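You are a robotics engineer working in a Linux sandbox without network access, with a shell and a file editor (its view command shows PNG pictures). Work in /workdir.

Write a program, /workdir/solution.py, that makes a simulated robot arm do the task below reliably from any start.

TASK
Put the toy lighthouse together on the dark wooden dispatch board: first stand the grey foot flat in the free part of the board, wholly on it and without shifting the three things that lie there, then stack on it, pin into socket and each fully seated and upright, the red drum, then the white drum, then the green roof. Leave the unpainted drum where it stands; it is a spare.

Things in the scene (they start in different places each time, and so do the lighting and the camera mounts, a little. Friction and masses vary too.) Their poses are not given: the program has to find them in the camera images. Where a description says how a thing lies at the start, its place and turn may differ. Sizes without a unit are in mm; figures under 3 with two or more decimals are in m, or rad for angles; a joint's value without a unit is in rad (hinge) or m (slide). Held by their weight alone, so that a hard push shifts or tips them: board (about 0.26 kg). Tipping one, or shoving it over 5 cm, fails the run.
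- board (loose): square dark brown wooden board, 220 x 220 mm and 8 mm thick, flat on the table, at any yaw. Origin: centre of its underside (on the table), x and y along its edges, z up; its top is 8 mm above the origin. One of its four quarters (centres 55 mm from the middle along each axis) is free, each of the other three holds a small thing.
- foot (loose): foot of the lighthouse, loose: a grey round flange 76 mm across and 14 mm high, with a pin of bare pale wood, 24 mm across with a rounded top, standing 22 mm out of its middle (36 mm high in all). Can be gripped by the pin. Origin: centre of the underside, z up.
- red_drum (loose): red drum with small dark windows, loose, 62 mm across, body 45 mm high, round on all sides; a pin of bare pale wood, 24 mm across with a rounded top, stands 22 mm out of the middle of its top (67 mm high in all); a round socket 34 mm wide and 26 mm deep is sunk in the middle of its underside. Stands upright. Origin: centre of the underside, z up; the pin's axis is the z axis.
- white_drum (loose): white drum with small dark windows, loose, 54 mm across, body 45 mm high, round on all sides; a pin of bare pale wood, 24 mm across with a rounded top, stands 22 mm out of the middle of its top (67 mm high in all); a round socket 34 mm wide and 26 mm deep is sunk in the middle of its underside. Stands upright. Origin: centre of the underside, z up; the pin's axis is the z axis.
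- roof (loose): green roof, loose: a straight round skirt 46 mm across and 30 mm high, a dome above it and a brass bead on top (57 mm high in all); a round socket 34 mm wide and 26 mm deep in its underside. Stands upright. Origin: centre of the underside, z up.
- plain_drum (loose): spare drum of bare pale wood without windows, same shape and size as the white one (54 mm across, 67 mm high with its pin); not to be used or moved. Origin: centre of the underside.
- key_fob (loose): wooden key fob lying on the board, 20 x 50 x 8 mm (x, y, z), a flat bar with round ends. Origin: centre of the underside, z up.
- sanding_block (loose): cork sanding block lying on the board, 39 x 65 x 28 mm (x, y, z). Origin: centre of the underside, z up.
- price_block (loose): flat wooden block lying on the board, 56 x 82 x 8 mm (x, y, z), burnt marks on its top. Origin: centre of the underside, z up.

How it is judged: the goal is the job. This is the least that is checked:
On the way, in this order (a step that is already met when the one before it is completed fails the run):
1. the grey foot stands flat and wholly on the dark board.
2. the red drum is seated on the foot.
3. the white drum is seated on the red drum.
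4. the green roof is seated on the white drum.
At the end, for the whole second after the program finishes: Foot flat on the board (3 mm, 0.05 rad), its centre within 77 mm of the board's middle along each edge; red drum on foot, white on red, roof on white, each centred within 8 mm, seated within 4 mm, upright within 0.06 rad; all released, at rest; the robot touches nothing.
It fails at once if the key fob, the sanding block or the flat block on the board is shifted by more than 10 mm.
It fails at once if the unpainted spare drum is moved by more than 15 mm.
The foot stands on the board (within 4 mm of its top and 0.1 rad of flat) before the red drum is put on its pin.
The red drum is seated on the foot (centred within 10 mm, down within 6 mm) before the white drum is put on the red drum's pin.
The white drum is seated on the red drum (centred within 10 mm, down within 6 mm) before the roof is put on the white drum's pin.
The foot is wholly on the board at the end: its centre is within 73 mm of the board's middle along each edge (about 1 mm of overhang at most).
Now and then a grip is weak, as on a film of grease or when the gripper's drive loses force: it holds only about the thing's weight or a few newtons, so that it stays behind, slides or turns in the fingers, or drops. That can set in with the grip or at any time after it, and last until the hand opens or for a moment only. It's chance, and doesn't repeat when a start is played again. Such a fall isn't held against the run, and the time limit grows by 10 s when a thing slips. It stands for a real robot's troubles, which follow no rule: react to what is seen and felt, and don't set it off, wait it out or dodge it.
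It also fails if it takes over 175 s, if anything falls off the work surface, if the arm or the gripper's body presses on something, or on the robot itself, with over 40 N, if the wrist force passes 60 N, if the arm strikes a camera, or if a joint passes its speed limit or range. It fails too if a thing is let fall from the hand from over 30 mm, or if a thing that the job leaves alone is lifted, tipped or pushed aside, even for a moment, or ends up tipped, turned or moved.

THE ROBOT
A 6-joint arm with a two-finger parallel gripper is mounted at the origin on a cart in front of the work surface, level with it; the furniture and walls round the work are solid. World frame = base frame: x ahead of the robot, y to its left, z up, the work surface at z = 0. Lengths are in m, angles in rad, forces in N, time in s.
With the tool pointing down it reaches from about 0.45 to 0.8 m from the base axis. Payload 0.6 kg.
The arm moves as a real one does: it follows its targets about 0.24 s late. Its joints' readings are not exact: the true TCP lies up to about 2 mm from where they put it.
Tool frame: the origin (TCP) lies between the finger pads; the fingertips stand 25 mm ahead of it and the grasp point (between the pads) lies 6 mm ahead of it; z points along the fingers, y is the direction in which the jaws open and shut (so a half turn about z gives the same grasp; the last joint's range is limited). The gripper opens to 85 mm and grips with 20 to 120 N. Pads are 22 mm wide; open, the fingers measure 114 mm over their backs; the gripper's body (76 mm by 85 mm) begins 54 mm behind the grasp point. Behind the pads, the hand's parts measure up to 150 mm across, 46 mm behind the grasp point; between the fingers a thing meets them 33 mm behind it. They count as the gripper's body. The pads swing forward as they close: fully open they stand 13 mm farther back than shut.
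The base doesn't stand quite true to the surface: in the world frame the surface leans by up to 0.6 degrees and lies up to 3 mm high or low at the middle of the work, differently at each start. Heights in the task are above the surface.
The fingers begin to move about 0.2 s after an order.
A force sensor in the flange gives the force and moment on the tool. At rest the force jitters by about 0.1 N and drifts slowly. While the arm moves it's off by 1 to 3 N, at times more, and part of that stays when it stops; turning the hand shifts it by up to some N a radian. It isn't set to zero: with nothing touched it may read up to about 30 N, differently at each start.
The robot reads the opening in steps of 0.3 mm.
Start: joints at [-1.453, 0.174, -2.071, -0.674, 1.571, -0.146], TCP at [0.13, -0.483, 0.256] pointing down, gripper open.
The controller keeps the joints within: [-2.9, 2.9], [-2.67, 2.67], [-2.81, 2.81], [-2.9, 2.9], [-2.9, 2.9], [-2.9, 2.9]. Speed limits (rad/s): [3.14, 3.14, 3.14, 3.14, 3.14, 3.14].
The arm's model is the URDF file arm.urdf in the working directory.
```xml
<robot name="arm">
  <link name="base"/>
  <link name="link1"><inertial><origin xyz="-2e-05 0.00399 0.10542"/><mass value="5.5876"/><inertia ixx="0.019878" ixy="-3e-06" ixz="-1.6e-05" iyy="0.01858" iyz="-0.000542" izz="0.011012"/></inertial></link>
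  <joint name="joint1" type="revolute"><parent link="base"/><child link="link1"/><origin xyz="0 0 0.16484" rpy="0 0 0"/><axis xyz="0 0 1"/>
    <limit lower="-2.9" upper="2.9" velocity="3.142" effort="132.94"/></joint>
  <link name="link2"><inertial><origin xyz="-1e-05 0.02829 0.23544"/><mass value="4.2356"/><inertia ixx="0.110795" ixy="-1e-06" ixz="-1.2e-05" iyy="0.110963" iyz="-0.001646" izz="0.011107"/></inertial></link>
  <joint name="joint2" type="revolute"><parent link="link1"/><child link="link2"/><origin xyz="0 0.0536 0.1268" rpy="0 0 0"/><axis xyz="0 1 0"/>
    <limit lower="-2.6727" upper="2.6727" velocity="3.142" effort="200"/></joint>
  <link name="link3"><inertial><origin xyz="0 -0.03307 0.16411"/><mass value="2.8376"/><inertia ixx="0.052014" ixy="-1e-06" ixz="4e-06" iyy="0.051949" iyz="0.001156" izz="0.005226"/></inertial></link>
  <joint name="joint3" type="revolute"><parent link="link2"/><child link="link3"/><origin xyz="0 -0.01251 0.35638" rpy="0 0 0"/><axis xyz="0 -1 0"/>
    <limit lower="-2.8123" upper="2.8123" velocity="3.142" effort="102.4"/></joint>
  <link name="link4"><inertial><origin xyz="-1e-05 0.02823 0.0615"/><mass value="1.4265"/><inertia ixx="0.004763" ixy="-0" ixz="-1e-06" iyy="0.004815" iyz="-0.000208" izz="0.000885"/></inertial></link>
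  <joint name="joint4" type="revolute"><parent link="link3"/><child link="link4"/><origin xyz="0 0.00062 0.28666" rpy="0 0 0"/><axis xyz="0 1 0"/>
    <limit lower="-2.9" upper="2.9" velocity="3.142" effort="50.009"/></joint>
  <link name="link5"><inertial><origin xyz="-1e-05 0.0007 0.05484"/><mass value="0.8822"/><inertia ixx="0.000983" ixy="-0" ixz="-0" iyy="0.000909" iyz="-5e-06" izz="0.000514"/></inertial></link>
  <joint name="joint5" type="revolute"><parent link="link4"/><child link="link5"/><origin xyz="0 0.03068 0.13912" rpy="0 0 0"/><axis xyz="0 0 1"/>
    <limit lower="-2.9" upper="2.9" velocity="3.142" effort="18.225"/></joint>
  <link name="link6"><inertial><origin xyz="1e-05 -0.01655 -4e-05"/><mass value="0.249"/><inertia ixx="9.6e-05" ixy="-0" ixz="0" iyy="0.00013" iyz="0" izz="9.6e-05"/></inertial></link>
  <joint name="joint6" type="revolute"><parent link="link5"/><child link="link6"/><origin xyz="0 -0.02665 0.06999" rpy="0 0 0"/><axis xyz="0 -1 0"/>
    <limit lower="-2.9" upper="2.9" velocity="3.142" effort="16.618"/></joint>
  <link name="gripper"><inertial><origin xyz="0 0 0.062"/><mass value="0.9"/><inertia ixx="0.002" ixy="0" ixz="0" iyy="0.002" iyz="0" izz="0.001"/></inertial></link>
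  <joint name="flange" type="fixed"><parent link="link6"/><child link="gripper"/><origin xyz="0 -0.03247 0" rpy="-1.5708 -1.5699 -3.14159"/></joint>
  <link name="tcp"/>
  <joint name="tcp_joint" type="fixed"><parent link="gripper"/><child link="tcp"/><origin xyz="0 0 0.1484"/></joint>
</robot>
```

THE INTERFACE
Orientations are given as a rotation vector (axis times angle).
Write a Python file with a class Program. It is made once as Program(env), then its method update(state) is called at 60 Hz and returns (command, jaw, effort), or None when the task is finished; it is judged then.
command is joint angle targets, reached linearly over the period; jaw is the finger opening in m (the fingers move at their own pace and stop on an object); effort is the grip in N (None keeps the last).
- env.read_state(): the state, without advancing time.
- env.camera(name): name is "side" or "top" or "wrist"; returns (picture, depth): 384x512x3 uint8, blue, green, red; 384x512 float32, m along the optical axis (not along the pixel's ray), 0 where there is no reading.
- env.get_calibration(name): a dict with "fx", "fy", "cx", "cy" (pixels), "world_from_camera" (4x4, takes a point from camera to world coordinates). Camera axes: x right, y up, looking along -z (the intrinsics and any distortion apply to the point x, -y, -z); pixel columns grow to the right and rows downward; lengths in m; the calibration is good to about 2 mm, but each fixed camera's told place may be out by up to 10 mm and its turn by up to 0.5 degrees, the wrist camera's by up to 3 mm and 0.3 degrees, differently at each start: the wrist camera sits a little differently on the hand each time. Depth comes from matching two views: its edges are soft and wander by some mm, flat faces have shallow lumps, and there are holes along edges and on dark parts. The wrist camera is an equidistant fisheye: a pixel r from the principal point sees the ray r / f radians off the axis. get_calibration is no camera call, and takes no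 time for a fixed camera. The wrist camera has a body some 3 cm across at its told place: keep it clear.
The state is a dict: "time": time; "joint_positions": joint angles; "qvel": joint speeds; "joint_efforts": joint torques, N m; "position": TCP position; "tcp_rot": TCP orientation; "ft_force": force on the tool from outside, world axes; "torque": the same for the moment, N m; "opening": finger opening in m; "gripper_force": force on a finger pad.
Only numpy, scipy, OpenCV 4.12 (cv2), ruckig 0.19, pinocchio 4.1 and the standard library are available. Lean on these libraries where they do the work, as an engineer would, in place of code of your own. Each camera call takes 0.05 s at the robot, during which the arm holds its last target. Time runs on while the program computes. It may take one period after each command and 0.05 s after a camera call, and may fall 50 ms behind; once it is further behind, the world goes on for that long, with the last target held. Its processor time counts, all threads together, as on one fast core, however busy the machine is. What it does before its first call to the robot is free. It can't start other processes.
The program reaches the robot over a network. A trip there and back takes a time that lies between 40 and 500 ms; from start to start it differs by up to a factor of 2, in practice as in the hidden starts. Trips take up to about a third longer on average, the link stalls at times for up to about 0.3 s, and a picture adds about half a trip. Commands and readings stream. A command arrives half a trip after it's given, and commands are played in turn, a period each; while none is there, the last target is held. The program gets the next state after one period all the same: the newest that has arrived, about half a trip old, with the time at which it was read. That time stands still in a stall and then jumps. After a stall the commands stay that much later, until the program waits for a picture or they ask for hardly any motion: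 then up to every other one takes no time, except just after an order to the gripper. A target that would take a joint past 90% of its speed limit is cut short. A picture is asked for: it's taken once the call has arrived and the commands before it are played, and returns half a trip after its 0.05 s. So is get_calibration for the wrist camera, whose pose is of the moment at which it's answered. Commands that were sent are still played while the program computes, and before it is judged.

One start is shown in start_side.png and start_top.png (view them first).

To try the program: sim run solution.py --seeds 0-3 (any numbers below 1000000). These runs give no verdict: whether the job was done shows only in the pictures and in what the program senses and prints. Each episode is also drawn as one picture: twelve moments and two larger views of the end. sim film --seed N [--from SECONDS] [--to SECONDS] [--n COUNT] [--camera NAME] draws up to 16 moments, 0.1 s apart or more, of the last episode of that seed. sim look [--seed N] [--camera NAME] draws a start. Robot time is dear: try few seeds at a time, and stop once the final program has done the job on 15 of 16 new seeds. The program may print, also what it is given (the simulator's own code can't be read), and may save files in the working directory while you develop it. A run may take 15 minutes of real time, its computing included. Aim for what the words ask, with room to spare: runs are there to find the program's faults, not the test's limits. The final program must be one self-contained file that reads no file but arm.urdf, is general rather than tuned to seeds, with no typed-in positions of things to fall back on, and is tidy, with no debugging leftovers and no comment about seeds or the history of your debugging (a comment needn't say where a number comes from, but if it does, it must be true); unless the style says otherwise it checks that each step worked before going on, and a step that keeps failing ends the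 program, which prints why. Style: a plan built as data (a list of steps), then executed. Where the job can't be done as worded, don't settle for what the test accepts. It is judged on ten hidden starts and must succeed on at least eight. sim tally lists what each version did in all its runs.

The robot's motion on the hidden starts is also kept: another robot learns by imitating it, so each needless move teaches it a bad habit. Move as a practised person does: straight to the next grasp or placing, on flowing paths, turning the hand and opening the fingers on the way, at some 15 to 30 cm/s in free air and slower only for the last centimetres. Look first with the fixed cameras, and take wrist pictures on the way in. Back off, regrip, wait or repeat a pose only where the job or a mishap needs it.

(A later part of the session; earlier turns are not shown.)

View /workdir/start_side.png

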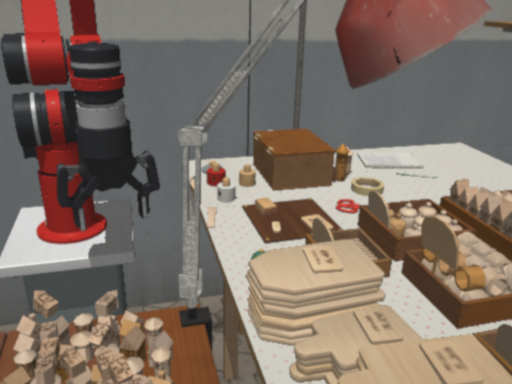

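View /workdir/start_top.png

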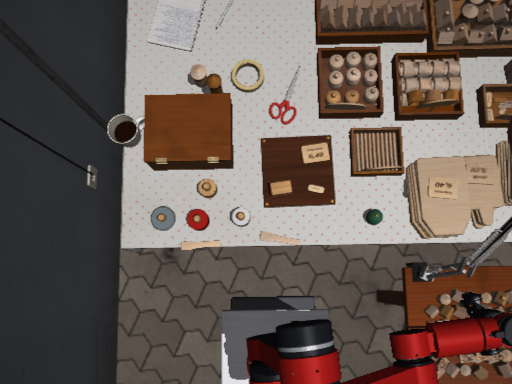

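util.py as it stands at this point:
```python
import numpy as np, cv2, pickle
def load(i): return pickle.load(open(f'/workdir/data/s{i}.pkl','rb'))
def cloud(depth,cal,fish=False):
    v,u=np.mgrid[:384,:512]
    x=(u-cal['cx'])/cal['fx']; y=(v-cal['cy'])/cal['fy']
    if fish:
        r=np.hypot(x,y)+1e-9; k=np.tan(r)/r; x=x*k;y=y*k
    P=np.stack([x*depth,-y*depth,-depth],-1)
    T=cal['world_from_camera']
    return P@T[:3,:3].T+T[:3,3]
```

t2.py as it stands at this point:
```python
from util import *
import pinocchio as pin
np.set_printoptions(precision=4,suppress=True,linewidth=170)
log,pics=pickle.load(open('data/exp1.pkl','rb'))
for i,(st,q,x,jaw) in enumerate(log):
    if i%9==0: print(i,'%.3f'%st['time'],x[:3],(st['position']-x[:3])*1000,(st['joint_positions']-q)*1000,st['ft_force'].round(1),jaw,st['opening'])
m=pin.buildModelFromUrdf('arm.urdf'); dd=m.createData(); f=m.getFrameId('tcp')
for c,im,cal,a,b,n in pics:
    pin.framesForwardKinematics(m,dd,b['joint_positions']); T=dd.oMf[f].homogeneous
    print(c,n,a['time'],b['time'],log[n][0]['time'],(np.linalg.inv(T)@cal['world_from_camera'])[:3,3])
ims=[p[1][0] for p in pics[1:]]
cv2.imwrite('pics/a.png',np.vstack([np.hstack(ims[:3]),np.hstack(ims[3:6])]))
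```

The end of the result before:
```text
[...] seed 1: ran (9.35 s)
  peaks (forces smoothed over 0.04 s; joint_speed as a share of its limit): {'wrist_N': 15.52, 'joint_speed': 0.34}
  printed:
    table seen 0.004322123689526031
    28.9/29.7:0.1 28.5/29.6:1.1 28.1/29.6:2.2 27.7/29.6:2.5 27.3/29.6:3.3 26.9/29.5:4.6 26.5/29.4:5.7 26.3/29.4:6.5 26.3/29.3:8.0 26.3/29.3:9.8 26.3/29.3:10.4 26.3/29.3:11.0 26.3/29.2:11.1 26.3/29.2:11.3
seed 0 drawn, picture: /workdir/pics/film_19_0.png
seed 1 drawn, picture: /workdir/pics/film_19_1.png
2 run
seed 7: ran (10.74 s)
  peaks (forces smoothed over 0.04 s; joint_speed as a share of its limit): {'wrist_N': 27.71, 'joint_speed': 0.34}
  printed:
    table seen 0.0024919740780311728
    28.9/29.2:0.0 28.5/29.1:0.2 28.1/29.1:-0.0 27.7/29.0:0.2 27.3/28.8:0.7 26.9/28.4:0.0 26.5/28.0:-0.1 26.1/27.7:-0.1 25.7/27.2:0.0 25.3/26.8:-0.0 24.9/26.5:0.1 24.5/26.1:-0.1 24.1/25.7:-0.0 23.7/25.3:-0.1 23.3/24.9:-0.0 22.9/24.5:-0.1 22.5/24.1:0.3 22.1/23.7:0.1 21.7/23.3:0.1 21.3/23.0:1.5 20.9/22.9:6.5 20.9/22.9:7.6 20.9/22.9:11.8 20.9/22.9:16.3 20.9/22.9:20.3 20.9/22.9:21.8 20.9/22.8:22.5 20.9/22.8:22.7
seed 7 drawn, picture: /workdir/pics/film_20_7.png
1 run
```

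```bash
cd /workdir; cat > solution.py <<'E'
"""Build the toy lighthouse on the dispatch board.

The top camera maps the table once. Each part is then measured with the wrist camera on the way in, by fitting its
turned shape to the depth picture. The picture taken before a placing shows the held part and its support together,
so errors of the camera mount cancel. The arm is stiff, so parts are lowered to a measured height, not pressed home.

The plan is a list of steps (build_plan). Every action is a generator that yields once per control period.
A hand pose is (x, y, z, yaw, pitch); pitch 0 points straight down. Lengths are in m unless marked.
"""
import os
from collections import Counter, deque, namedtuple

import cv2
import numpy as np
import pinocchio as pin
from scipy import ndimage, optimize, signal, spatial
from scipy.spatial.distance import cdist
from scipy.spatial.transform import Rotation

DT = 1 / 60
UP = np.array([0.0, 0.0, 1.0])

CRUISE, LIFT, APPROACH, INSERT, CREEP = 0.28, 0.16, 0.14, 0.07, 0.035  # speeds, m/s
TURN_LEVER = 0.18      # a turn of the hand takes as long as moving this far per radian
BLEND_TIME = 0.45      # s over which starts, stops and corners are rounded
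LEAD_TIME = 0.12       # s by which the targets run ahead of the path, to cancel the arm's slow tail
TRAVEL_MARGIN = 0.022  # kept from everything in passing
WORK_MARGIN = 0.008    # kept from everything when closing in
GRIP_FORCE = 22.0      # N; low, so that a jammed part slides in the fingers before the wrist is overloaded
BUMP_FORCE = 9.0       # N of unexpected contact that stops a descent
RELEASE_GAP = 0.001    # a part is let go this far above its seat
WRIST_BIAS = 0.003     # the wrist camera sees things this much too near along the tool axis (found by touch)
MAX_MISHAPS = 4        # per part

BOARD_HALF, BOARD_THICKNESS = 0.110, 0.008
FOOT_LIMIT = 0.072     # the foot is wholly on the board while its centre is this near the middle, along each edge


class Mishap(Exception):
    """A step went wrong, but the part can be tried again."""


class Failure(Exception):
    """The job cannot go on."""


# ---------------------------------------------------------------------------------------------------------- the plan

Step = namedtuple("Step", "action part", defaults=[None])
SUPPORT = {"foot": "board", "red_drum": "foot", "white_drum": "red_drum", "roof": "white_drum"}


def steps_for(part):
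    return [Step("pick", part), Step("place", part), Step("check", part)]


def build_plan():
    return [Step("survey"), *(step for part in SUPPORT for step in steps_for(part)), Step("withdraw")]


# --------------------------------------------------------------------------------------------------------- the parts

class Placement(namedtuple("Placement", "base axis")):
    """Where a round part is: the centre of its underside and the direction of its axis."""

    @property
    def tilt(self):
        return np.arccos(np.clip(self.axis[2], -1, 1))

    def moved(self, transform):
        return Placement(apply(transform, self.base), transform[:3, :3] @ self.axis)

    def cylindrical(self, points):
        """Distance from the axis and height along it."""
        offset = points - self.base
        height = offset @ self.axis
        return np.linalg.norm(offset - height[..., None] * self.axis, axis=-1), height

    def rotation(self):
        return Rotation.align_vectors([self.axis], [UP])[0].as_matrix()


class Shape:
    """A turned part, given by its outline of (radius, height) in mm."""

    CELL, PAD = 0.00025, 0.03

    def __init__(self, outline, shoulder, grip_width, grip_height, tint):
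        self.outline = np.array(outline) / 1000
        self.radius, self.height = self.outline.max(axis=0)
        self.shoulder = shoulder / 1000        # the face that the next part sits on
        self.grip_width = grip_width / 1000
        self.grip_height = grip_height / 1000  # of the TCP above the underside
        self.tint = np.array(tint)             # see tint_of

        size = (np.array([self.height + 2 * self.PAD, self.radius + self.PAD]) / self.CELL).astype(int)
        solid = np.zeros(size, np.uint8)
        cv2.fillPoly(solid, [np.round((self.outline + [0, self.PAD]) / self.CELL).astype(np.int32)], 1)
        self.field = (ndimage.distance_transform_edt(1 - solid) - ndimage.distance_transform_edt(solid)) * self.CELL
        self.tops = np.maximum((solid * np.arange(size[0])[:, None]).max(axis=0) * self.CELL - self.PAD, 0)

        rings = np.unique([(r, h) for r, h in self.outline if r > 0], axis=0)
        self.skin = np.array([(r * np.cos(a), r * np.sin(a), h) for r, h in rings
                              for a in np.linspace(0, 2 * np.pi, int(r / 0.002) + 2, endpoint=False)])

    def distance(self, points, placement):
        """Signed distance from points to the part's surface."""
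        radius, height = placement.cylindrical(points)
        index = np.array([height + self.PAD, radius]) / self.CELL
        return ndimage.map_coordinates(self.field, index, order=1, mode="nearest")

    def top_at(self, radius):
        return np.interp(radius / self.CELL, np.arange(len(self.tops)), self.tops)

    def points(self, placement):
        return self.skin @ placement.rotation().T + placement.base


def pin_on(shoulder):
    return [(12, shoulder), (12, shoulder + 15), (8, shoulder + 22), (0, shoulder + 22)]


SOCKET = [(0, 26), (17, 26), (17, 0)]
SHAPES = {
    "foot": Shape([(0, 0), (38, 0), (38, 10), (34, 14), *pin_on(14)], 14, 24, 44, (-0.4, -0.1, 0.0)),
    "red_drum": Shape([*SOCKET, (31, 0), (31, 45), *pin_on(45)], 45, 62, 42, (-0.7, 1.3, 0.0)),
    "white_drum": Shape([*SOCKET, (27, 0), (27, 45), *pin_on(45)], 45, 54, 42, (0.0, 0.0, 0.0)),
    "plain_drum": Shape([*SOCKET, (27, 0), (27, 45), *pin_on(45)], 45, 54, 42, (-0.1, 0.2, 0.3)),
    "roof": Shape([*SOCKET, (23, 0), (23, 30), (19, 40), (11, 47), (4, 50), (4, 55), (0, 57)], 30, 46, 33,
                  (-1.2, -0.6, 0.2)),
}


# -------------------------------------------------------------------------------------------------------- perception

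def apply(transform, points):
    return points @ transform[:3, :3].T + transform[:3, 3]


def thin(points, count):
    return points[::max(1, len(points) // count)]


def within(points, centre, radius):
    return np.linalg.norm(points[:, :2] - centre[:2], axis=1) < radius


class Camera:
    def __init__(self, calibration, fisheye):
        rows, columns = np.mgrid[:384, :512]
        x, y = (columns - calibration["cx"]) / calibration["fx"], (rows - calibration["cy"]) / calibration["fy"]
        angle = np.hypot(x, y) + 1e-9
        stretch = np.tan(angle) / angle if fisheye else 1.0
        self.rays = np.dstack([x * stretch, -y * stretch, -np.ones_like(x)]).astype(np.float32)
        self.pose = calibration["world_from_camera"]

    def cloud(self, depth, pose):
        """The point seen by each pixel, and which of them are sound: not holes, nor smeared across an edge."""
        sound = (depth > 0) & (cv2.dilate(depth, None) - cv2.erode(depth, None) < 0.05 * depth)
        return cv2.transform(self.rays * depth[..., None], pose[:3]), sound


def fit_plane(points, tolerances):
    """Coefficients of z = a x + b y + c for the level that most of the points lie on."""
    terms = np.c_[points[:, :2], np.ones(len(points))]
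    plane = np.array([0, 0, np.median(points[:, 2])])
    for tolerance in tolerances:
        near = np.abs(points[:, 2] - terms @ plane) < tolerance
        plane = np.linalg.lstsq(terms[near], points[near, 2], rcond=None)[0]
    return plane


def plane_height(plane, points):
    return points[..., :2] @ plane[:2] + plane[2]


def tint_of(colour):
    """Log brightness, redness and yellowness of a colour (blue, green, red) taken relative to the tablecloth's."""
    blue, green, red = np.moveaxis(np.log(colour + 0.03), -1, 0)
    return np.stack([(blue + green + red) / 3, red - green, green - blue], axis=-1)


class Grid:
    """Square cells over the part of the table that the hand can come near."""

    LOW, HIGH = np.array([0.27, -0.66]), np.array([0.93, 0.66])

    def __init__(self, cell):
        self.cell = cell
        self.shape = tuple(np.round((self.HIGH - self.LOW) / cell).astype(int))
        self.centres = self.LOW + (np.dstack(np.indices(self.shape)) + 0.5) * cell

    @classmethod
    def covers(cls, points):
        return np.all((points[..., :2] > cls.LOW + 0.005) & (points[..., :2] < cls.HIGH - 0.005), axis=-1)

    def index(self, points):
        return np.ravel_multi_index(((points[:, :2] - self.LOW) / self.cell).astype(int).T, self.shape)

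    def total(self, points, values=None):
        return np.bincount(self.index(points), values, np.prod(self.shape)).reshape(self.shape).astype(np.float32)

    def mean(self, points, values):
        """Smoothed mean of each column of values over the cells."""
        count = cv2.GaussianBlur(self.total(points), (5, 5), 0.8) + 1e-6
        return np.dstack([cv2.GaussianBlur(self.total(points, v), (5, 5), 0.8) / count for v in values.T])

    def columns(self, points):
        """One point (x, y, greatest z) for each cell that holds any."""
        top = np.full(np.prod(self.shape), -np.inf)
        np.maximum.at(top, self.index(points), points[:, 2])
        return np.c_[self.centres.reshape(-1, 2), top][np.isfinite(top)]


FINE, COARSE = Grid(0.003), Grid(0.01)


def find_standing_part(shape, heights, colours):
    """The place in the height and colour maps that looks most like the part, and how badly it matches."""
    steps = np.arange(-18, 19) * FINE.cell
    radius = np.hypot(*np.meshgrid(steps, steps))
    template = cv2.GaussianBlur(shape.top_at(radius), (0, 0), 1.3)
    window = (radius < shape.radius + 0.014).astype(float)
    window /= window.sum()
    square_error = (cv2.filter2D(heights ** 2, -1, window) - 2 * cv2.filter2D(heights, -1, window * template)
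                    + np.sum(window * template ** 2))
    form = square_error / np.sum(window * (template - np.sum(window * template)) ** 2)
    face = ((radius > 0.012) & (radius < shape.radius - 0.006)).astype(float)
    tint = tint_of(np.maximum(cv2.filter2D(colours, -1, face / face.sum()), 0))
    cost = form + np.sum(((tint - shape.tint) / [0.8, 0.5, 0.3]) ** 2, axis=-1)
    cost[np.linalg.norm(FINE.centres, axis=-1) > 0.8] = np.inf
    best = np.unravel_index(np.argmin(cost), cost.shape)
    return FINE.centres[best], cost[best]


class Board:
    """The board's place (x, y, yaw) and top face, with the foot's spot in the board's own frame."""

    def __init__(self, place, top):
        self.place, self.top, self.spot = np.array(place), top.copy(), np.zeros(2)

    def local(self, points, place=None):
        x, y, yaw = self.place if place is None else place
        return (points[..., :2] - [x, y]) @ pin.rpy.rpyToMatrix(0, 0, yaw)[:2, :2]

    def outside(self, points, place=None):
        return np.abs(self.local(points, place)).max(axis=-1) - BOARD_HALF

    def seat(self):
        xy = self.place[:2] + pin.rpy.rpyToMatrix(0, 0, self.place[2])[:2, :2] @ self.spot
        return np.r_[xy, plane_height(self.top, xy)]

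    def choose_spot(self, things):
        """Put the spot where the foot is farthest both from the things on the board and from overhanging."""
        steps = np.arange(-0.064, 0.065, 0.002)
        spots = np.dstack(np.meshgrid(steps, steps)).reshape(-1, 2)
        gap = spatial.KDTree(self.local(things)).query(spots)[0] - SHAPES["foot"].radius
        room = np.minimum(gap, FOOT_LIMIT - np.abs(spots).max(axis=1))
        if room.max() < 0.004:
            raise Failure("there is no free place for the foot on the board")
        self.spot = spots[np.argmax(np.minimum(room, 0.016) + 0.01 * np.minimum(gap, 0.04))]

    def measure(self, points):
        """Correct the place from a wrist picture: fit the top face, then the outline halfway down the edge."""
        points = points[np.abs(points[:, 2] - plane_height(self.top, points)) < 0.015]
        outside = self.outside(points)
        face = points[(outside < -0.012) & (points[:, 2] < plane_height(self.top, points) + 0.005)]
        if len(face) < 2000:
            raise Mishap("the board is not in the wrist picture")
        self.top = fit_plane(thin(face, 3000), (0.004, 0.003, 0.002, 0.002))
        halfway = np.abs(points[:, 2] - plane_height(self.top, points) + BOARD_THICKNESS / 2) < 0.001
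        edge = thin(points[halfway & (np.abs(outside) < 0.015)], 300)
        prior = self.place

        def residuals(place):
            return np.r_[self.outside(edge, place), (place - prior) * [0.3, 0.3, 0.1]] * 1000

        self.place = optimize.least_squares(residuals, prior, loss="cauchy", f_scale=2, x_scale=[1, 1, 10]).x


def find_board(table, points, heights, colours):
    """The dark brown square lying flat, and the points of the paler things on it."""
    tint = tint_of(colours)
    brown = (tint[..., 0] < -0.6) & (tint[..., 1] > 0.2) & (heights < 0.02)
    brown = cv2.morphologyEx(brown.astype(np.uint8), cv2.MORPH_OPEN, np.ones((4, 4)))
    labels, count = ndimage.label(brown)
    for label in 1 + np.argsort(-np.bincount(labels.ravel())[1:])[:4]:
        centre, size, angle = cv2.minAreaRect(FINE.centres[labels == label].astype(np.float32))
        if np.abs(np.array(size) - 2 * BOARD_HALF).max() < 0.02:
            board = Board([*centre, np.radians(angle)], table + [0, 0, BOARD_THICKNESS])
            inside = board.outside(FINE.centres) < -0.006
            pale = inside & (tint[..., 0] > np.median(tint[inside, 0]) + 0.5)
            return board, FINE.centres[cv2.morphologyEx(pale.astype(np.uint8), cv2.MORPH_OPEN, None) > 0]
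    raise Failure("the board is not in the top picture")


Fit = namedtuple("Fit", "placement matched share")


def fit_shape(shape, points, guess, scales=(4.0, 1.0)):
    """Settle the part on the points around a guess; scales (mm) say how far off a point may be and still pull."""
    placement = guess
    for scale in scales:
        near = thin(points[shape.distance(points, placement) < 0.003 + 0.002 * scale], 500)
        if len(near) < 60:
            return Fit(guess, 0, 0.0)
        across, middle = placement.rotation()[:, :2], placement.base + placement.axis * shape.shoulder

        def varied(change, start=placement.axis, across=across, middle=middle):
            axis = start + across @ change[3:] / 30
            axis /= np.linalg.norm(axis)
            return Placement(middle + change[:3] / 1000 - axis * shape.shoulder, axis)

        solution = optimize.least_squares(lambda change: shape.distance(near, varied(change)) * 1000, np.zeros(5),
                                          loss="cauchy", f_scale=scale, ftol=1e-3, max_nfev=12)
        placement = varied(solution.x)
    distance = shape.distance(points, placement)
    matched = np.sum(np.abs(distance) < 0.002)
    return Fit(placement, matched, matched / max(1, np.sum(distance < 0.005)))


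def is_good(fit):
    return fit.matched > 500 and fit.share > 0.75


def best_guess(shape, points, guesses):
    """The guess whose surface passes through most points, and that has fewest buried in it."""
    points = thin(points, 250)
    distances = np.array([shape.distance(points, guess) for guess in guesses])
    return guesses[np.argmax(np.sum(np.abs(distances) < 0.003, axis=1) - np.sum(distances < -0.004, axis=1))]


def measure_standing(shape, points, guess, spread):
    """Fit a part that stands on the table within spread of the guess."""
    points = points[within(points, guess.base, shape.radius + spread + 0.015)]
    low = points[np.abs(points[:, 2] - guess.base[2]) < 0.02, 2]
    if len(low) < 100:
        return Fit(guess, 0, 0.0)
    level = np.percentile(low, 25)
    points = points[(points[:, 2] > level + 0.005) & (points[:, 2] < level + shape.height + 0.01)]
    steps = np.arange(-spread, spread + 1e-6, 0.006)
    guesses = [Placement(np.r_[guess.base[:2] + [dx, dy], level], UP) for dx in steps for dy in steps]
    return fit_shape(shape, points, best_guess(shape, points, guesses))


class Scene:
    """What is known of the table: its plane, the board, the parts, and all else as columns (x, y, top z)."""

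    def __init__(self, picture, cloud, sound):
        self.tall = cloud[sound & (cloud[..., 2] > 0.16)]
        seen = sound & Grid.covers(cloud) & (cloud[..., 2] > -0.03)
        points, colours = cloud[seen], picture[seen].astype(np.float32)
        self.table = fit_plane(thin(points[points[:, 2] < 0.02], 4000), (0.012, 0.008, 0.006, 0.005))
        height = points[:, 2] - plane_height(self.table, points)
        cloth = np.median(thin(colours[np.abs(height) < 0.004], 4000), axis=0)
        maps = FINE.mean(points, np.c_[height, colours / cloth])
        heights, colours = np.ascontiguousarray(maps[..., 0]), np.ascontiguousarray(maps[..., 1:])

        self.parts, self.measured = {}, set()
        clutter = height > 0.014
        for name, shape in SHAPES.items():
            xy, cost = find_standing_part(shape, heights, colours)
            if cost > 2.5:
                raise Failure(f"the {name} is not in the top picture")
            self.parts[name] = Placement(np.r_[xy, plane_height(self.table, xy)], UP)
            clutter &= ~within(points, xy, shape.radius + 0.012)
        if spatial.distance.pdist([p.base for p in self.parts.values()]).min() < 0.04:
            raise Failure("the parts cannot be told apart in the top picture")

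        self.board, things = find_board(self.table, points, heights, colours)
        self.board.choose_spot(things)
        face = COARSE.centres[self.board.outside(COARSE.centres) < 0]
        face = np.c_[face, plane_height(self.board.top, face)]
        things = np.c_[things, plane_height(self.board.top, things) + 0.008]
        self.clutter = COARSE.columns(np.r_[points[clutter], face, things])

    def update(self, name, placement):
        """Take a wrist measurement. A part's first one also corrects all that only the top camera has seen."""
        if name not in self.measured:
            shift = placement.base - self.parts[name].base
            self.clutter = self.clutter + shift
            self.table = self.table + [0, 0, shift[2]]
            for other in self.parts.keys() - self.measured:
                self.parts[other] = Placement(self.parts[other].base + shift, UP)
            if "board" not in self.measured:
                self.board.place[:2] += shift[:2]
                self.board.top[2] += shift[2]
            self.measured.add(name)
        self.parts[name] = placement

    def obstacles(self, *without):
        return np.vstack([self.clutter, *(SHAPES[name].points(placement) for name, placement in self.parts.items()
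                                          if name not in without)])

    def seat(self, name):
        """Where the centre of the part's underside belongs."""
        support = SUPPORT[name]
        if support == "board":
            return self.board.seat()
        return self.parts[support].base + UP * SHAPES[support].shoulder

    def fault(self, name):
        """Why the part is not properly seated, or None if it is."""
        part = self.parts[name]
        offset = part.base - self.seat(name)
        if part.tilt > 0.05:
            return f"leans by {part.tilt:.2f} rad"
        if abs(offset[2]) > 0.003:
            return f"is {offset[2] * 1000:.0f} mm above its seat"
        if SUPPORT[name] == "board":
            return "overhangs the board" if np.abs(self.board.local(part.base)).max() > FOOT_LIMIT - 0.002 else None
        return "is off centre" if np.linalg.norm(offset[:2]) > 0.007 else None


# ------------------------------------------------------------------------------------------------------------ motion

def tool_frame(pose):
    frame = np.eye(4)
    frame[:3, :3] = pin.rpy.rpyToMatrix(np.pi, pose[4], pose[3])
    frame[:3, 3] = pose[:3]
    return frame


def shifted(pose, offset):
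    return pose + np.r_[offset, 0, 0]


def hand_spheres(opening):
    """Spheres (x, y, z, radius) in the tool frame that cover the hand and its camera."""
    half = opening / 2
    back = 0.013 * (opening / 0.085) ** 2
    finger = [(0, half + 0.007, 0.014 - back, 0.012), (0, half + 0.007, -0.004 - back, 0.014),
              (0, half + 0.014, -0.024 - back, 0.019), (0, 0.030 + 0.35 * half + 0.012, -0.046, 0.019),
              (0, 0.055, -0.070, 0.020), (0, 0.020, -0.075, 0.032)]
    body = [(0, 0, -0.095, 0.048), (0, 0, -0.140, 0.048), (0, 0, -0.200, 0.055),
            (0.055, -0.015, -0.120, 0.022), (0.085, -0.023, -0.117, 0.026)]
    return np.array(finger + [(x, -y, z, r) for x, y, z, r in finger] + body)


def sphere_offsets(poses, spheres, columns):
    """World centres of the spheres at each pose, their level distances to the columns nearby, and those tops."""
    centres = np.array([apply(tool_frame(pose), spheres[:, :3]) for pose in poses])
    flat = centres.reshape(-1, 3)
    near = np.all((columns[:, :2] > flat[:, :2].min(axis=0) - 0.08) & (columns[:, :2] < flat[:, :2].max(axis=0) + 0.08),
                  axis=1)
    columns = np.r_[columns[near], [[0, 0, -1]]]
    return centres, cdist(flat[:, :2], columns[:, :2]).reshape(len(poses), len(spheres), -1), columns[:, 2]


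def clearances(poses, spheres, columns):
    """The least gap between the spheres and the columns, at each pose."""
    centres, level, tops = sphere_offsets(poses, spheres, columns)
    above = np.maximum(centres[..., 2:] - tops, 0)
    return (np.sqrt((level ** 2 + above ** 2).min(axis=2)) - spheres[:, 3]).min(axis=1)


def lowest_heights(poses, spheres, columns, table, margin):
    """The lowest z at which each pose keeps the spheres a margin away from the columns and the table."""
    centres, level, tops = sphere_offsets(poses, spheres, columns)
    reach = spheres[:, 3] + margin
    need = plane_height(table, centres) + reach
    pose, sphere, column = np.nonzero(level < reach[:, None])
    np.maximum.at(need, (pose, sphere), tops[column] + np.sqrt(reach[sphere] ** 2 - level[pose, sphere, column] ** 2))
    return poses[:, 2] + (need - centres[..., 2]).max(axis=1)


def span(changes):
    return np.linalg.norm(changes * [1, 1, 1, TURN_LEVER, TURN_LEVER], axis=-1)


def timed_path(start, legs):
    """One pose per period along legs of (pose, speed), with the start, the corners and the stop rounded."""
    poses = np.array([start, *(pose for pose, _ in legs)])
    times = np.r_[0, np.cumsum(span(np.diff(poses, axis=0)) / [speed for _, speed in legs] + 1e-6)]
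    window = signal.windows.hann(round(BLEND_TIME / DT) + 2)[1:-1]
    ticks = np.arange(2 - len(window), np.ceil(times[-1] / DT) + len(window)) * DT
    return np.array([np.convolve(np.interp(ticks, times, column), window / window.sum(), "valid")
                     for column in poses.T]).T


class Arm:
    """Turns hand poses into joint targets, and holds the newest state."""

    def __init__(self):
        urdf = os.path.join(os.path.dirname(os.path.abspath(__file__)), "arm.urdf")
        self.model = pin.buildModelFromUrdf(urdf if os.path.exists(urdf) else "arm.urdf")
        self.data = self.model.createData()
        self.tcp = self.model.getFrameId("tcp")
        self.state = self.pose = self.joints = self.command = None
        self.velocity = np.zeros(5)
        self.jaw = 0.085

    def start(self, state):
        self.state = state
        rotation = self.frame()[:3, :3]
        self.pose = np.r_[state["position"], np.arctan2(rotation[1, 0], rotation[0, 0]), -np.arcsin(rotation[2, 0])]
        self.command = self.joints = self.solve(self.pose, state["joint_positions"])

    def frame(self):
        return pin.SE3(pin.exp3(self.state["tcp_rot"]), self.state["position"]).homogeneous

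    def solve(self, pose, joints):
        target = pin.SE3(tool_frame(pose))
        for _ in range(8):
            jacobian = pin.computeFrameJacobian(self.model, self.data, joints, self.tcp)
            error = pin.log6(self.data.oMf[self.tcp].actInv(target)).vector
            if np.abs(error).max() < 1e-6:
                break
            joints = joints + jacobian.T @ np.linalg.solve(jacobian @ jacobian.T + 1e-6 * np.eye(6), error)
        return joints

    def aim(self, pose):
        joints = self.solve(pose, self.joints)
        self.command = joints + (joints - self.joints) * LEAD_TIME / DT
        self.velocity = (pose - self.pose) / DT
        self.pose, self.joints = pose, joints

    def follow(self, legs, watch=None, jaw=None, jaw_from=0.0):
        """Run the legs, calling watch each period; order the jaw when jaw_from of the path has been run."""
        path = timed_path(self.pose, legs)
        for tick, pose in enumerate(path, 1):
            if watch:
                watch()
            if jaw is not None and tick >= jaw_from * len(path):
                self.jaw = jaw
            self.aim(pose)
            yield

    def hold(self, seconds, until=None):
        for _ in range(round(seconds / DT)):
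            if until and until():
                return
            self.aim(self.pose)
            yield

    def stop(self):
        """Brake from free motion; from a descent, go straight back to just above where the hand was last seen."""
        if self.velocity[2] < -0.5 * np.linalg.norm(self.velocity[:3]) or self.pose[2] < self.state["position"][2]:
            path = np.linspace(self.pose, np.r_[self.pose[:2], self.state["position"][2] + 0.004, self.pose[3:]], 7)
        else:
            path = self.pose + np.cumsum(np.linspace(1, 0, 15))[:, None] * self.velocity * DT
        for pose in path:
            self.aim(pose)
            yield
        yield from self.hold(0.2)


# ----------------------------------------------------------------------------------------------------------- the job

class Program:
    def __init__(self, env):
        self.env = env
        self.arm = Arm()
        self.top = Camera(env.get_calibration("top"), fisheye=False)
        self.wrist = Camera(env.get_calibration("wrist"), fisheye=True)
        self.arm.start(env.read_state())
        self.mount = np.linalg.inv(self.arm.frame()) @ self.wrist.pose
        self.mount[2, 3] += WRIST_BIAS
        self.scene = None
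        self.held = None   # placement of the part in the hand, in the tool frame
        self.parked = True
        self.run = self.execute(build_plan())

    def update(self, state):
        if state["time"] >= self.arm.state["time"]:
            self.arm.state = state
        if next(self.run, "finished") == "finished":
            return None
        return self.arm.command, self.arm.jaw, GRIP_FORCE

    def execute(self, plan):
        plan, mishaps = deque(plan), Counter()
        while plan:
            step = plan.popleft()
            try:
                yield from getattr(self, step.action)(step.part)
            except Mishap as mishap:
                print(f"{self.arm.state['time']:.1f} s: {step.action} {step.part}: {mishap}")
                yield from self.arm.stop()
                return
            except Failure as failure:
                print(f"Stopped at {step.action}: {failure}.")
                return
        print("The lighthouse is built.")

    # ---- seeing

    def look(self):
        """Points seen by the wrist camera, without those on the hand."""
        yield from self.arm.hold(0.1)
        _, depth = self.env.camera("wrist")
        self.arm.state = self.env.read_state()
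        cloud, sound = self.wrist.cloud(depth, self.mount)
        x, y, z = np.moveaxis(cloud, -1, 0)
        hand = (z < -0.035) | ((z < 0.026) & (np.abs(x) < 0.024) & (np.abs(y) > self.arm.state["opening"] / 2 - 0.004))
        return apply(self.arm.frame(), cloud[sound & ~hand & (z < 0.45)])

    def refit(self, name, points, guess, scales=(3.0, 1.0)):
        """Fit a part close to where it is expected, leaving out what it stands on."""
        shape = SHAPES[name]
        points = points[within(points, guess.base + guess.axis * shape.height / 2, 0.065)]
        return fit_shape(shape, points[guess.cylindrical(points)[1] > 0.004], guess, scales)

    def measure_held(self, name, points):
        """Find the part between the fingers; it may have slid or turned about the line between the pads."""
        shape, frame = SHAPES[name], self.arm.frame()
        points = apply(np.linalg.inv(frame), points[within(points, frame[:3, 3], 0.08)])
        points = points[points[:, 2] < self.held.base[2] + 0.02]
        fit = fit_shape(shape, points, self.held, (3.0, 1.0))
        if not is_good(fit):
            raise Mishap("it is not in the fingers as it should be")
        self.held = fit.placement

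    def measure_support(self, name, points):
        support = SUPPORT[name]
        if support == "board":
            self.scene.board.measure(points)
            self.scene.measured.add("board")
            return
        known = self.scene.parts[support]
        fit = self.refit(support, points[points[:, 2] < known.base[2] + SHAPES[support].height + 0.004], known)
        if not is_good(fit):
            raise Failure(f"the {support} is no longer in its place")
        self.scene.update(support, fit.placement)

    # ---- feeling

    def grip_watch(self):
        width = self.arm.state["opening"]

        def watch():
            if abs(self.arm.state["opening"] - width) > 0.003:
                raise Mishap("it slipped from the fingers")
        return watch

    def bump_watch(self, also=None):
        rest = self.arm.state["ft_force"].copy()

        def watch():
            if also:
                also()
            if np.linalg.norm(self.arm.state["ft_force"] - rest) > BUMP_FORCE:
                raise Mishap("the hand met something")
        return watch

    # ---- choosing poses and paths

    def spheres(self, name=None, opening=None):
        """The hand, with the part if it is held."""
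        spheres = hand_spheres(self.arm.jaw if opening is None else opening)
        if self.held is None:
            return spheres
        skin = SHAPES[name].points(self.held)[::2]
        return np.r_[spheres, np.c_[skin, np.full(len(skin), 0.002)]]

    def choose_yaw(self, position, opening, obstacles):
        """The turn of the hand that has room at the position and needs least turning."""
        bearing = np.arctan2(position[1], position[0])
        poses = np.array([[*position, bearing + turn, 0] for turn in np.linspace(-2.1, 2.1, 29)])
        room = clearances(poses, hand_spheres(opening), obstacles)
        yaw = bearing if self.parked else self.arm.pose[3]
        cost = 100 * np.maximum(0.02 - room, 0) + 0.3 * np.abs(poses[:, 3] - yaw) + 0.1 * np.abs(poses[:, 3] - bearing)
        best = np.argmin(cost)
        if room[best] < 0:
            raise Failure("there is no room for the hand")
        return poses[best]

    def route(self, start, goal, spheres, obstacles, margin, speed):
        """Legs straight to the goal, lifted like a taut string over what is in the way; they end above it if need be."""
        count = 3 + int(span(goal - start) / 0.02)
        poses, along = np.linspace(start, goal, count), np.linspace(0, 1, count)
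        heights = np.maximum(lowest_heights(poses, spheres, obstacles, self.scene.table, margin), poses[:, 2])
        corners = np.sort(spatial.ConvexHull(np.c_[np.r_[along, 0, 1], np.r_[heights, -1, -1]]).vertices)[:-2]
        poses[:, 2] = heights
        return [(poses[corner], speed if corner else LIFT) for corner in corners]

    def leave_parking(self, goal):
        """Legs that draw the hand in and swing it round inside whatever stands tall between it and the goal."""
        start, tall = self.arm.pose, self.scene.tall
        first, last = np.arctan2(start[1], start[0]), np.arctan2(goal[1], goal[0])
        radii, bearings = np.hypot(tall[:, 0], tall[:, 1]), np.arctan2(tall[:, 1], tall[:, 0])
        between = (radii > 0.3) & (radii < 0.62) & (radii * np.sin(bearings - first) > 0.1) & (bearings < last)
        if between.sum() < 20:
            return []
        radius = np.clip(np.percentile(radii[between], 5) - 0.155, 0.31, np.hypot(*start[:2]))
        end = min(np.percentile(bearings[between], 95) + 0.2, last)
        return [(np.array([radius * np.cos(b), radius * np.sin(b), start[2], start[3] + b - first, 0]), CRUISE)
                for b in np.linspace(first + 0.1, end, 4)]

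    def travel(self, goal, spheres, obstacles, **following):
        legs = self.leave_parking(goal) if self.parked else []
        self.parked = False
        start = legs[-1][0] if legs else self.arm.pose
        legs += self.route(start, goal, spheres, obstacles, TRAVEL_MARGIN, CRUISE)
        yield from self.arm.follow(legs, **following)

    def short_of(self, pose, distance):
        """A level offset from the pose back towards the hand."""
        back = self.arm.pose[:2] - pose[:2]
        return np.r_[back * distance / max(np.linalg.norm(back), 2 * distance), 0]

    # ---- steps

    def survey(self, _):
        picture, depth = self.env.camera("top")
        self.scene = Scene(picture, *self.top.cloud(depth, self.top.pose))
        yield from self.arm.hold(DT)

    def pick(self, name):
        arm, scene, shape = self.arm, self.scene, SHAPES[name]
        opening = min(shape.grip_width + 0.026, 0.085)
        grasp = self.choose_yaw(scene.parts[name].base + UP * shape.grip_height, opening, scene.obstacles(name))
        hover = shifted(grasp, self.short_of(grasp, 0.02) + UP * 0.075)
        yield from self.travel(hover, np.r_[self.spheres(), self.spheres(opening=opening)], scene.obstacles(),
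                               jaw=opening, jaw_from=0.4)

        points = yield from self.look()
        fit = measure_standing(shape, points, scene.parts[name], 0.012 if scene.measured else 0.03)
        if not is_good(fit) or fit.placement.tilt > 0.15:
            raise Mishap("it is not standing where it was seen")
        scene.update(name, fit.placement)

        position = fit.placement.base + fit.placement.axis * shape.grip_height
        grasp = self.choose_yaw(position, opening, scene.obstacles(name))
        entry = shifted(grasp, UP * (shape.height - shape.grip_height + 0.03))
        legs = self.route(arm.pose, entry, self.spheres(), scene.obstacles(), WORK_MARGIN, APPROACH)
        legs += [(shifted(grasp, UP * 0.01), APPROACH), (grasp, INSERT)]
        yield from arm.follow(legs, self.bump_watch(), jaw=0.0, jaw_from=0.9)
        yield from arm.hold(1.6, until=lambda: arm.state["gripper_force"] > 0.6 * GRIP_FORCE)
        if abs(arm.state["opening"] - shape.grip_width) > 0.004:
            raise Mishap(f"the fingers closed to {arm.state['opening'] * 1000:.0f} mm")
        self.held = Placement(fit.placement.base, UP).moved(np.linalg.inv(tool_frame(grasp)))

    def place(self, name):
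        arm, scene, shape, support = self.arm, self.scene, SHAPES[name], SUPPORT[name]
        opening = shape.grip_width + 0.02
        pin_length = 0.0 if support == "board" else SHAPES[support].height - SHAPES[support].shoulder
        still_held = self.grip_watch()
        goal = self.choose_yaw(scene.seat(name) + UP * shape.grip_height, opening, scene.obstacles(name, support))
        behind_camera = -tool_frame(goal)[:3, 0] * 0.03
        hover = shifted(goal, self.short_of(goal, 0.025) + behind_camera + UP * (pin_length + 0.032))
        yield from self.travel(hover, self.spheres(name, shape.grip_width), scene.obstacles(name), watch=still_held)

        points = yield from self.look()
        still_held()
        self.measure_held(name, points)
        self.measure_support(name, points)

        goal = self.pose_holding(scene.seat(name) + UP * RELEASE_GAP, goal[3])
        entry = shifted(goal, UP * (pin_length + 0.016))
        legs = self.route(arm.pose, entry, self.spheres(name, shape.grip_width), scene.obstacles(name), WORK_MARGIN,
                          APPROACH)
        legs += [(shifted(goal, UP * 0.005), INSERT), (goal, CREEP)]
        yield from arm.follow(legs, self.bump_watch(still_held))
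        yield from self.release(name, opening)

    def pose_holding(self, base, yaw):
        """The hand pose that has the held part upright with its underside at base."""
        pitch = np.arctan2(-self.held.axis[0], -self.held.axis[2])
        pose = np.array([0, 0, 0, yaw, pitch if abs(pitch) > 0.03 else 0])
        return shifted(pose, base - apply(tool_frame(pose), self.held.base))

    def release(self, name, opening):
        self.scene.update(name, self.held.moved(tool_frame(self.arm.pose)))
        self.arm.jaw, self.held = opening, None
        yield from self.arm.hold(0.3)

    def check(self, name):
        points = yield from self.look()
        fit = self.refit(name, points, self.scene.parts[name])
        if not is_good(fit):
            raise Mishap("it is not where it was put")
        self.scene.update(name, fit.placement)
        if self.scene.fault(name):
            raise Mishap(f"it {self.scene.fault(name)}")

    def withdraw(self, _):
        yield from self.arm.follow([(shifted(self.arm.pose, UP * 0.075), LIFT)])
        yield from self.arm.hold(0.2)
E
cat > t8.py <<'E'
from util import *
import solution as S, time, glob
np.set_printoptions(precision=2,suppress=True,linewidth=170)
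ims=[]; tints={n:[] for n in S.SHAPES}
orig=S.find_standing_part; rec=[]
def f(shape,h,c):
    xy,cost=orig(shape,h,c); r=np.linalg.norm(S.FINE.centres-xy,axis=-1); k=(r>0.012)&(r<shape.radius-0.006)
    rec.append((cost,S.tint_of(c[k].mean(0)))); return xy,cost
S.find_standing_part=f
for i in range(len(glob.glob('data/s*.pkl'))):
    d=load(i); cam=S.Camera(d['top_cal'],False); rec.clear(); t=time.time()
    try: sc=S.Scene(d['top'][0],*cam.cloud(d['top'][1],cam.pose))
    except S.Failure as e: print(i,e,rec); continue
    print(i,'%.2fs'%(time.time()-t),np.array([r[0] for r in rec]),sc.board.spot*1000,len(sc.clutter))
    for n,r in zip(S.SHAPES,rec): tints[n].append(r[1])
    im=cv2.resize(d['top'][0],None,fx=1.5,fy=1.5); X=np.linalg.inv(cam.pose); c=d['top_cal']
    def px(p):
        q=S.apply(X,np.array(p)); return (int((q[0]/-q[2]*c['fx']+c['cx']+.5)*1.5),int((q[1]/q[2]*c['fy']+c['cy']+.5)*1.5))
    for n,p in sc.parts.items(): cv2.putText(im,n[0:2],px(p.base+[0.03,0,0]),0,0.45,(255,0,0),1); cv2.circle(im,px(p.base+[0,0,S.SHAPES[n].height]),2,(255,0,0),-1)
    b=sc.board; R=S.pin.rpy.rpyToMatrix(0,0,b.place[2])[:2,:2]
    cv2.polylines(im,[np.array([px([*(b.place[:2]+R@np.array(k)*0.11),b.seat()[2]]) for k in [(1,1),(1,-1),(-1,-1),(-1,1)]])],True,(0,255,0))
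    cv2.circle(im,px(b.seat()),19,(0,255,255)); ims.append(im[170:400,160:610])
for n in tints: print(n,np.mean(tints[n],0),np.min(tints[n],0),np.max(tints[n],0))
ims=ims[-24:]
while len(ims)%4: ims.append(ims[0]*0)
cv2.imwrite('pics/a.png',np.vstack([np.hstack(ims[i:i+4]) for i in range(0,len(ims),4)]))
E
OMP_NUM_THREADS=1 python3 t8.py
```

View /workdir/pics/a.png

```text
0 0.70s [0.19 0.53 0.07 0.22 0.17] [-56. -56.] 2940
1 0.67s [0.15 0.43 0.06 0.15 0.05] [42. 48.] 2961
2 0.74s [0.19 0.47 0.08 0.22 0.11] [-34. -56.] 2939
3 0.74s [0.27 0.59 0.05 0.2  0.25] [-56. -56.] 3003
4 0.75s [0.24 0.69 0.06 0.19 0.14] [-56.  50.] 3000
5 0.69s [0.29 0.73 0.07 0.28 0.37] [ 56. -24.] 2952
6 0.77s [0.2  0.39 0.12 0.14 0.45] [ 56. -46.] 2945
7 0.66s [0.21 0.64 0.06 0.25 0.29] [-56.  26.] 2953
8 0.89s [0.14 0.64 0.14 0.31 0.14] [-56. -56.] 2836
9 0.96s [0.21 0.67 0.14 0.28 0.12] [-56.  20.] 2930
10 1.01s [0.51 0.74 0.07 0.14 0.3 ] [-56.  56.] 3002
11 1.04s [0.11 0.62 0.06 0.16 0.06] [-56. -56.] 3021
12 1.04s [0.35 0.36 0.09 0.24 0.17] [-56. -52.] 2921
13 1.01s [0.17 0.35 0.1  0.15 0.43] [ 56. -56.] 2922
14 1.02s [0.19 0.65 0.11 0.21 0.09] [-56.  32.] 2957
15 0.88s [0.15 0.52 0.08 0.17 0.63] [-26. -56.] 3029
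foot [-0.33 -0.02 -0.02] [-0.54 -0.06 -0.07] [-0.18  0.06  0.05]
red_drum [-1.02  1.22  0.13] [-1.21  0.92  0.07] [-0.7   1.36  0.2 ]
white_drum [-0.07  0.02  0.02] [-0.14 -0.03 -0.01] [0.05 0.03 0.06]
plain_drum [-0.31  0.18  0.35] [-0.4   0.07  0.31] [-0.19  0.25  0.41]
roof [-1.08 -0.51  0.25] [-1.28 -0.6   0.19] [-0.76 -0.35  0.34]
```

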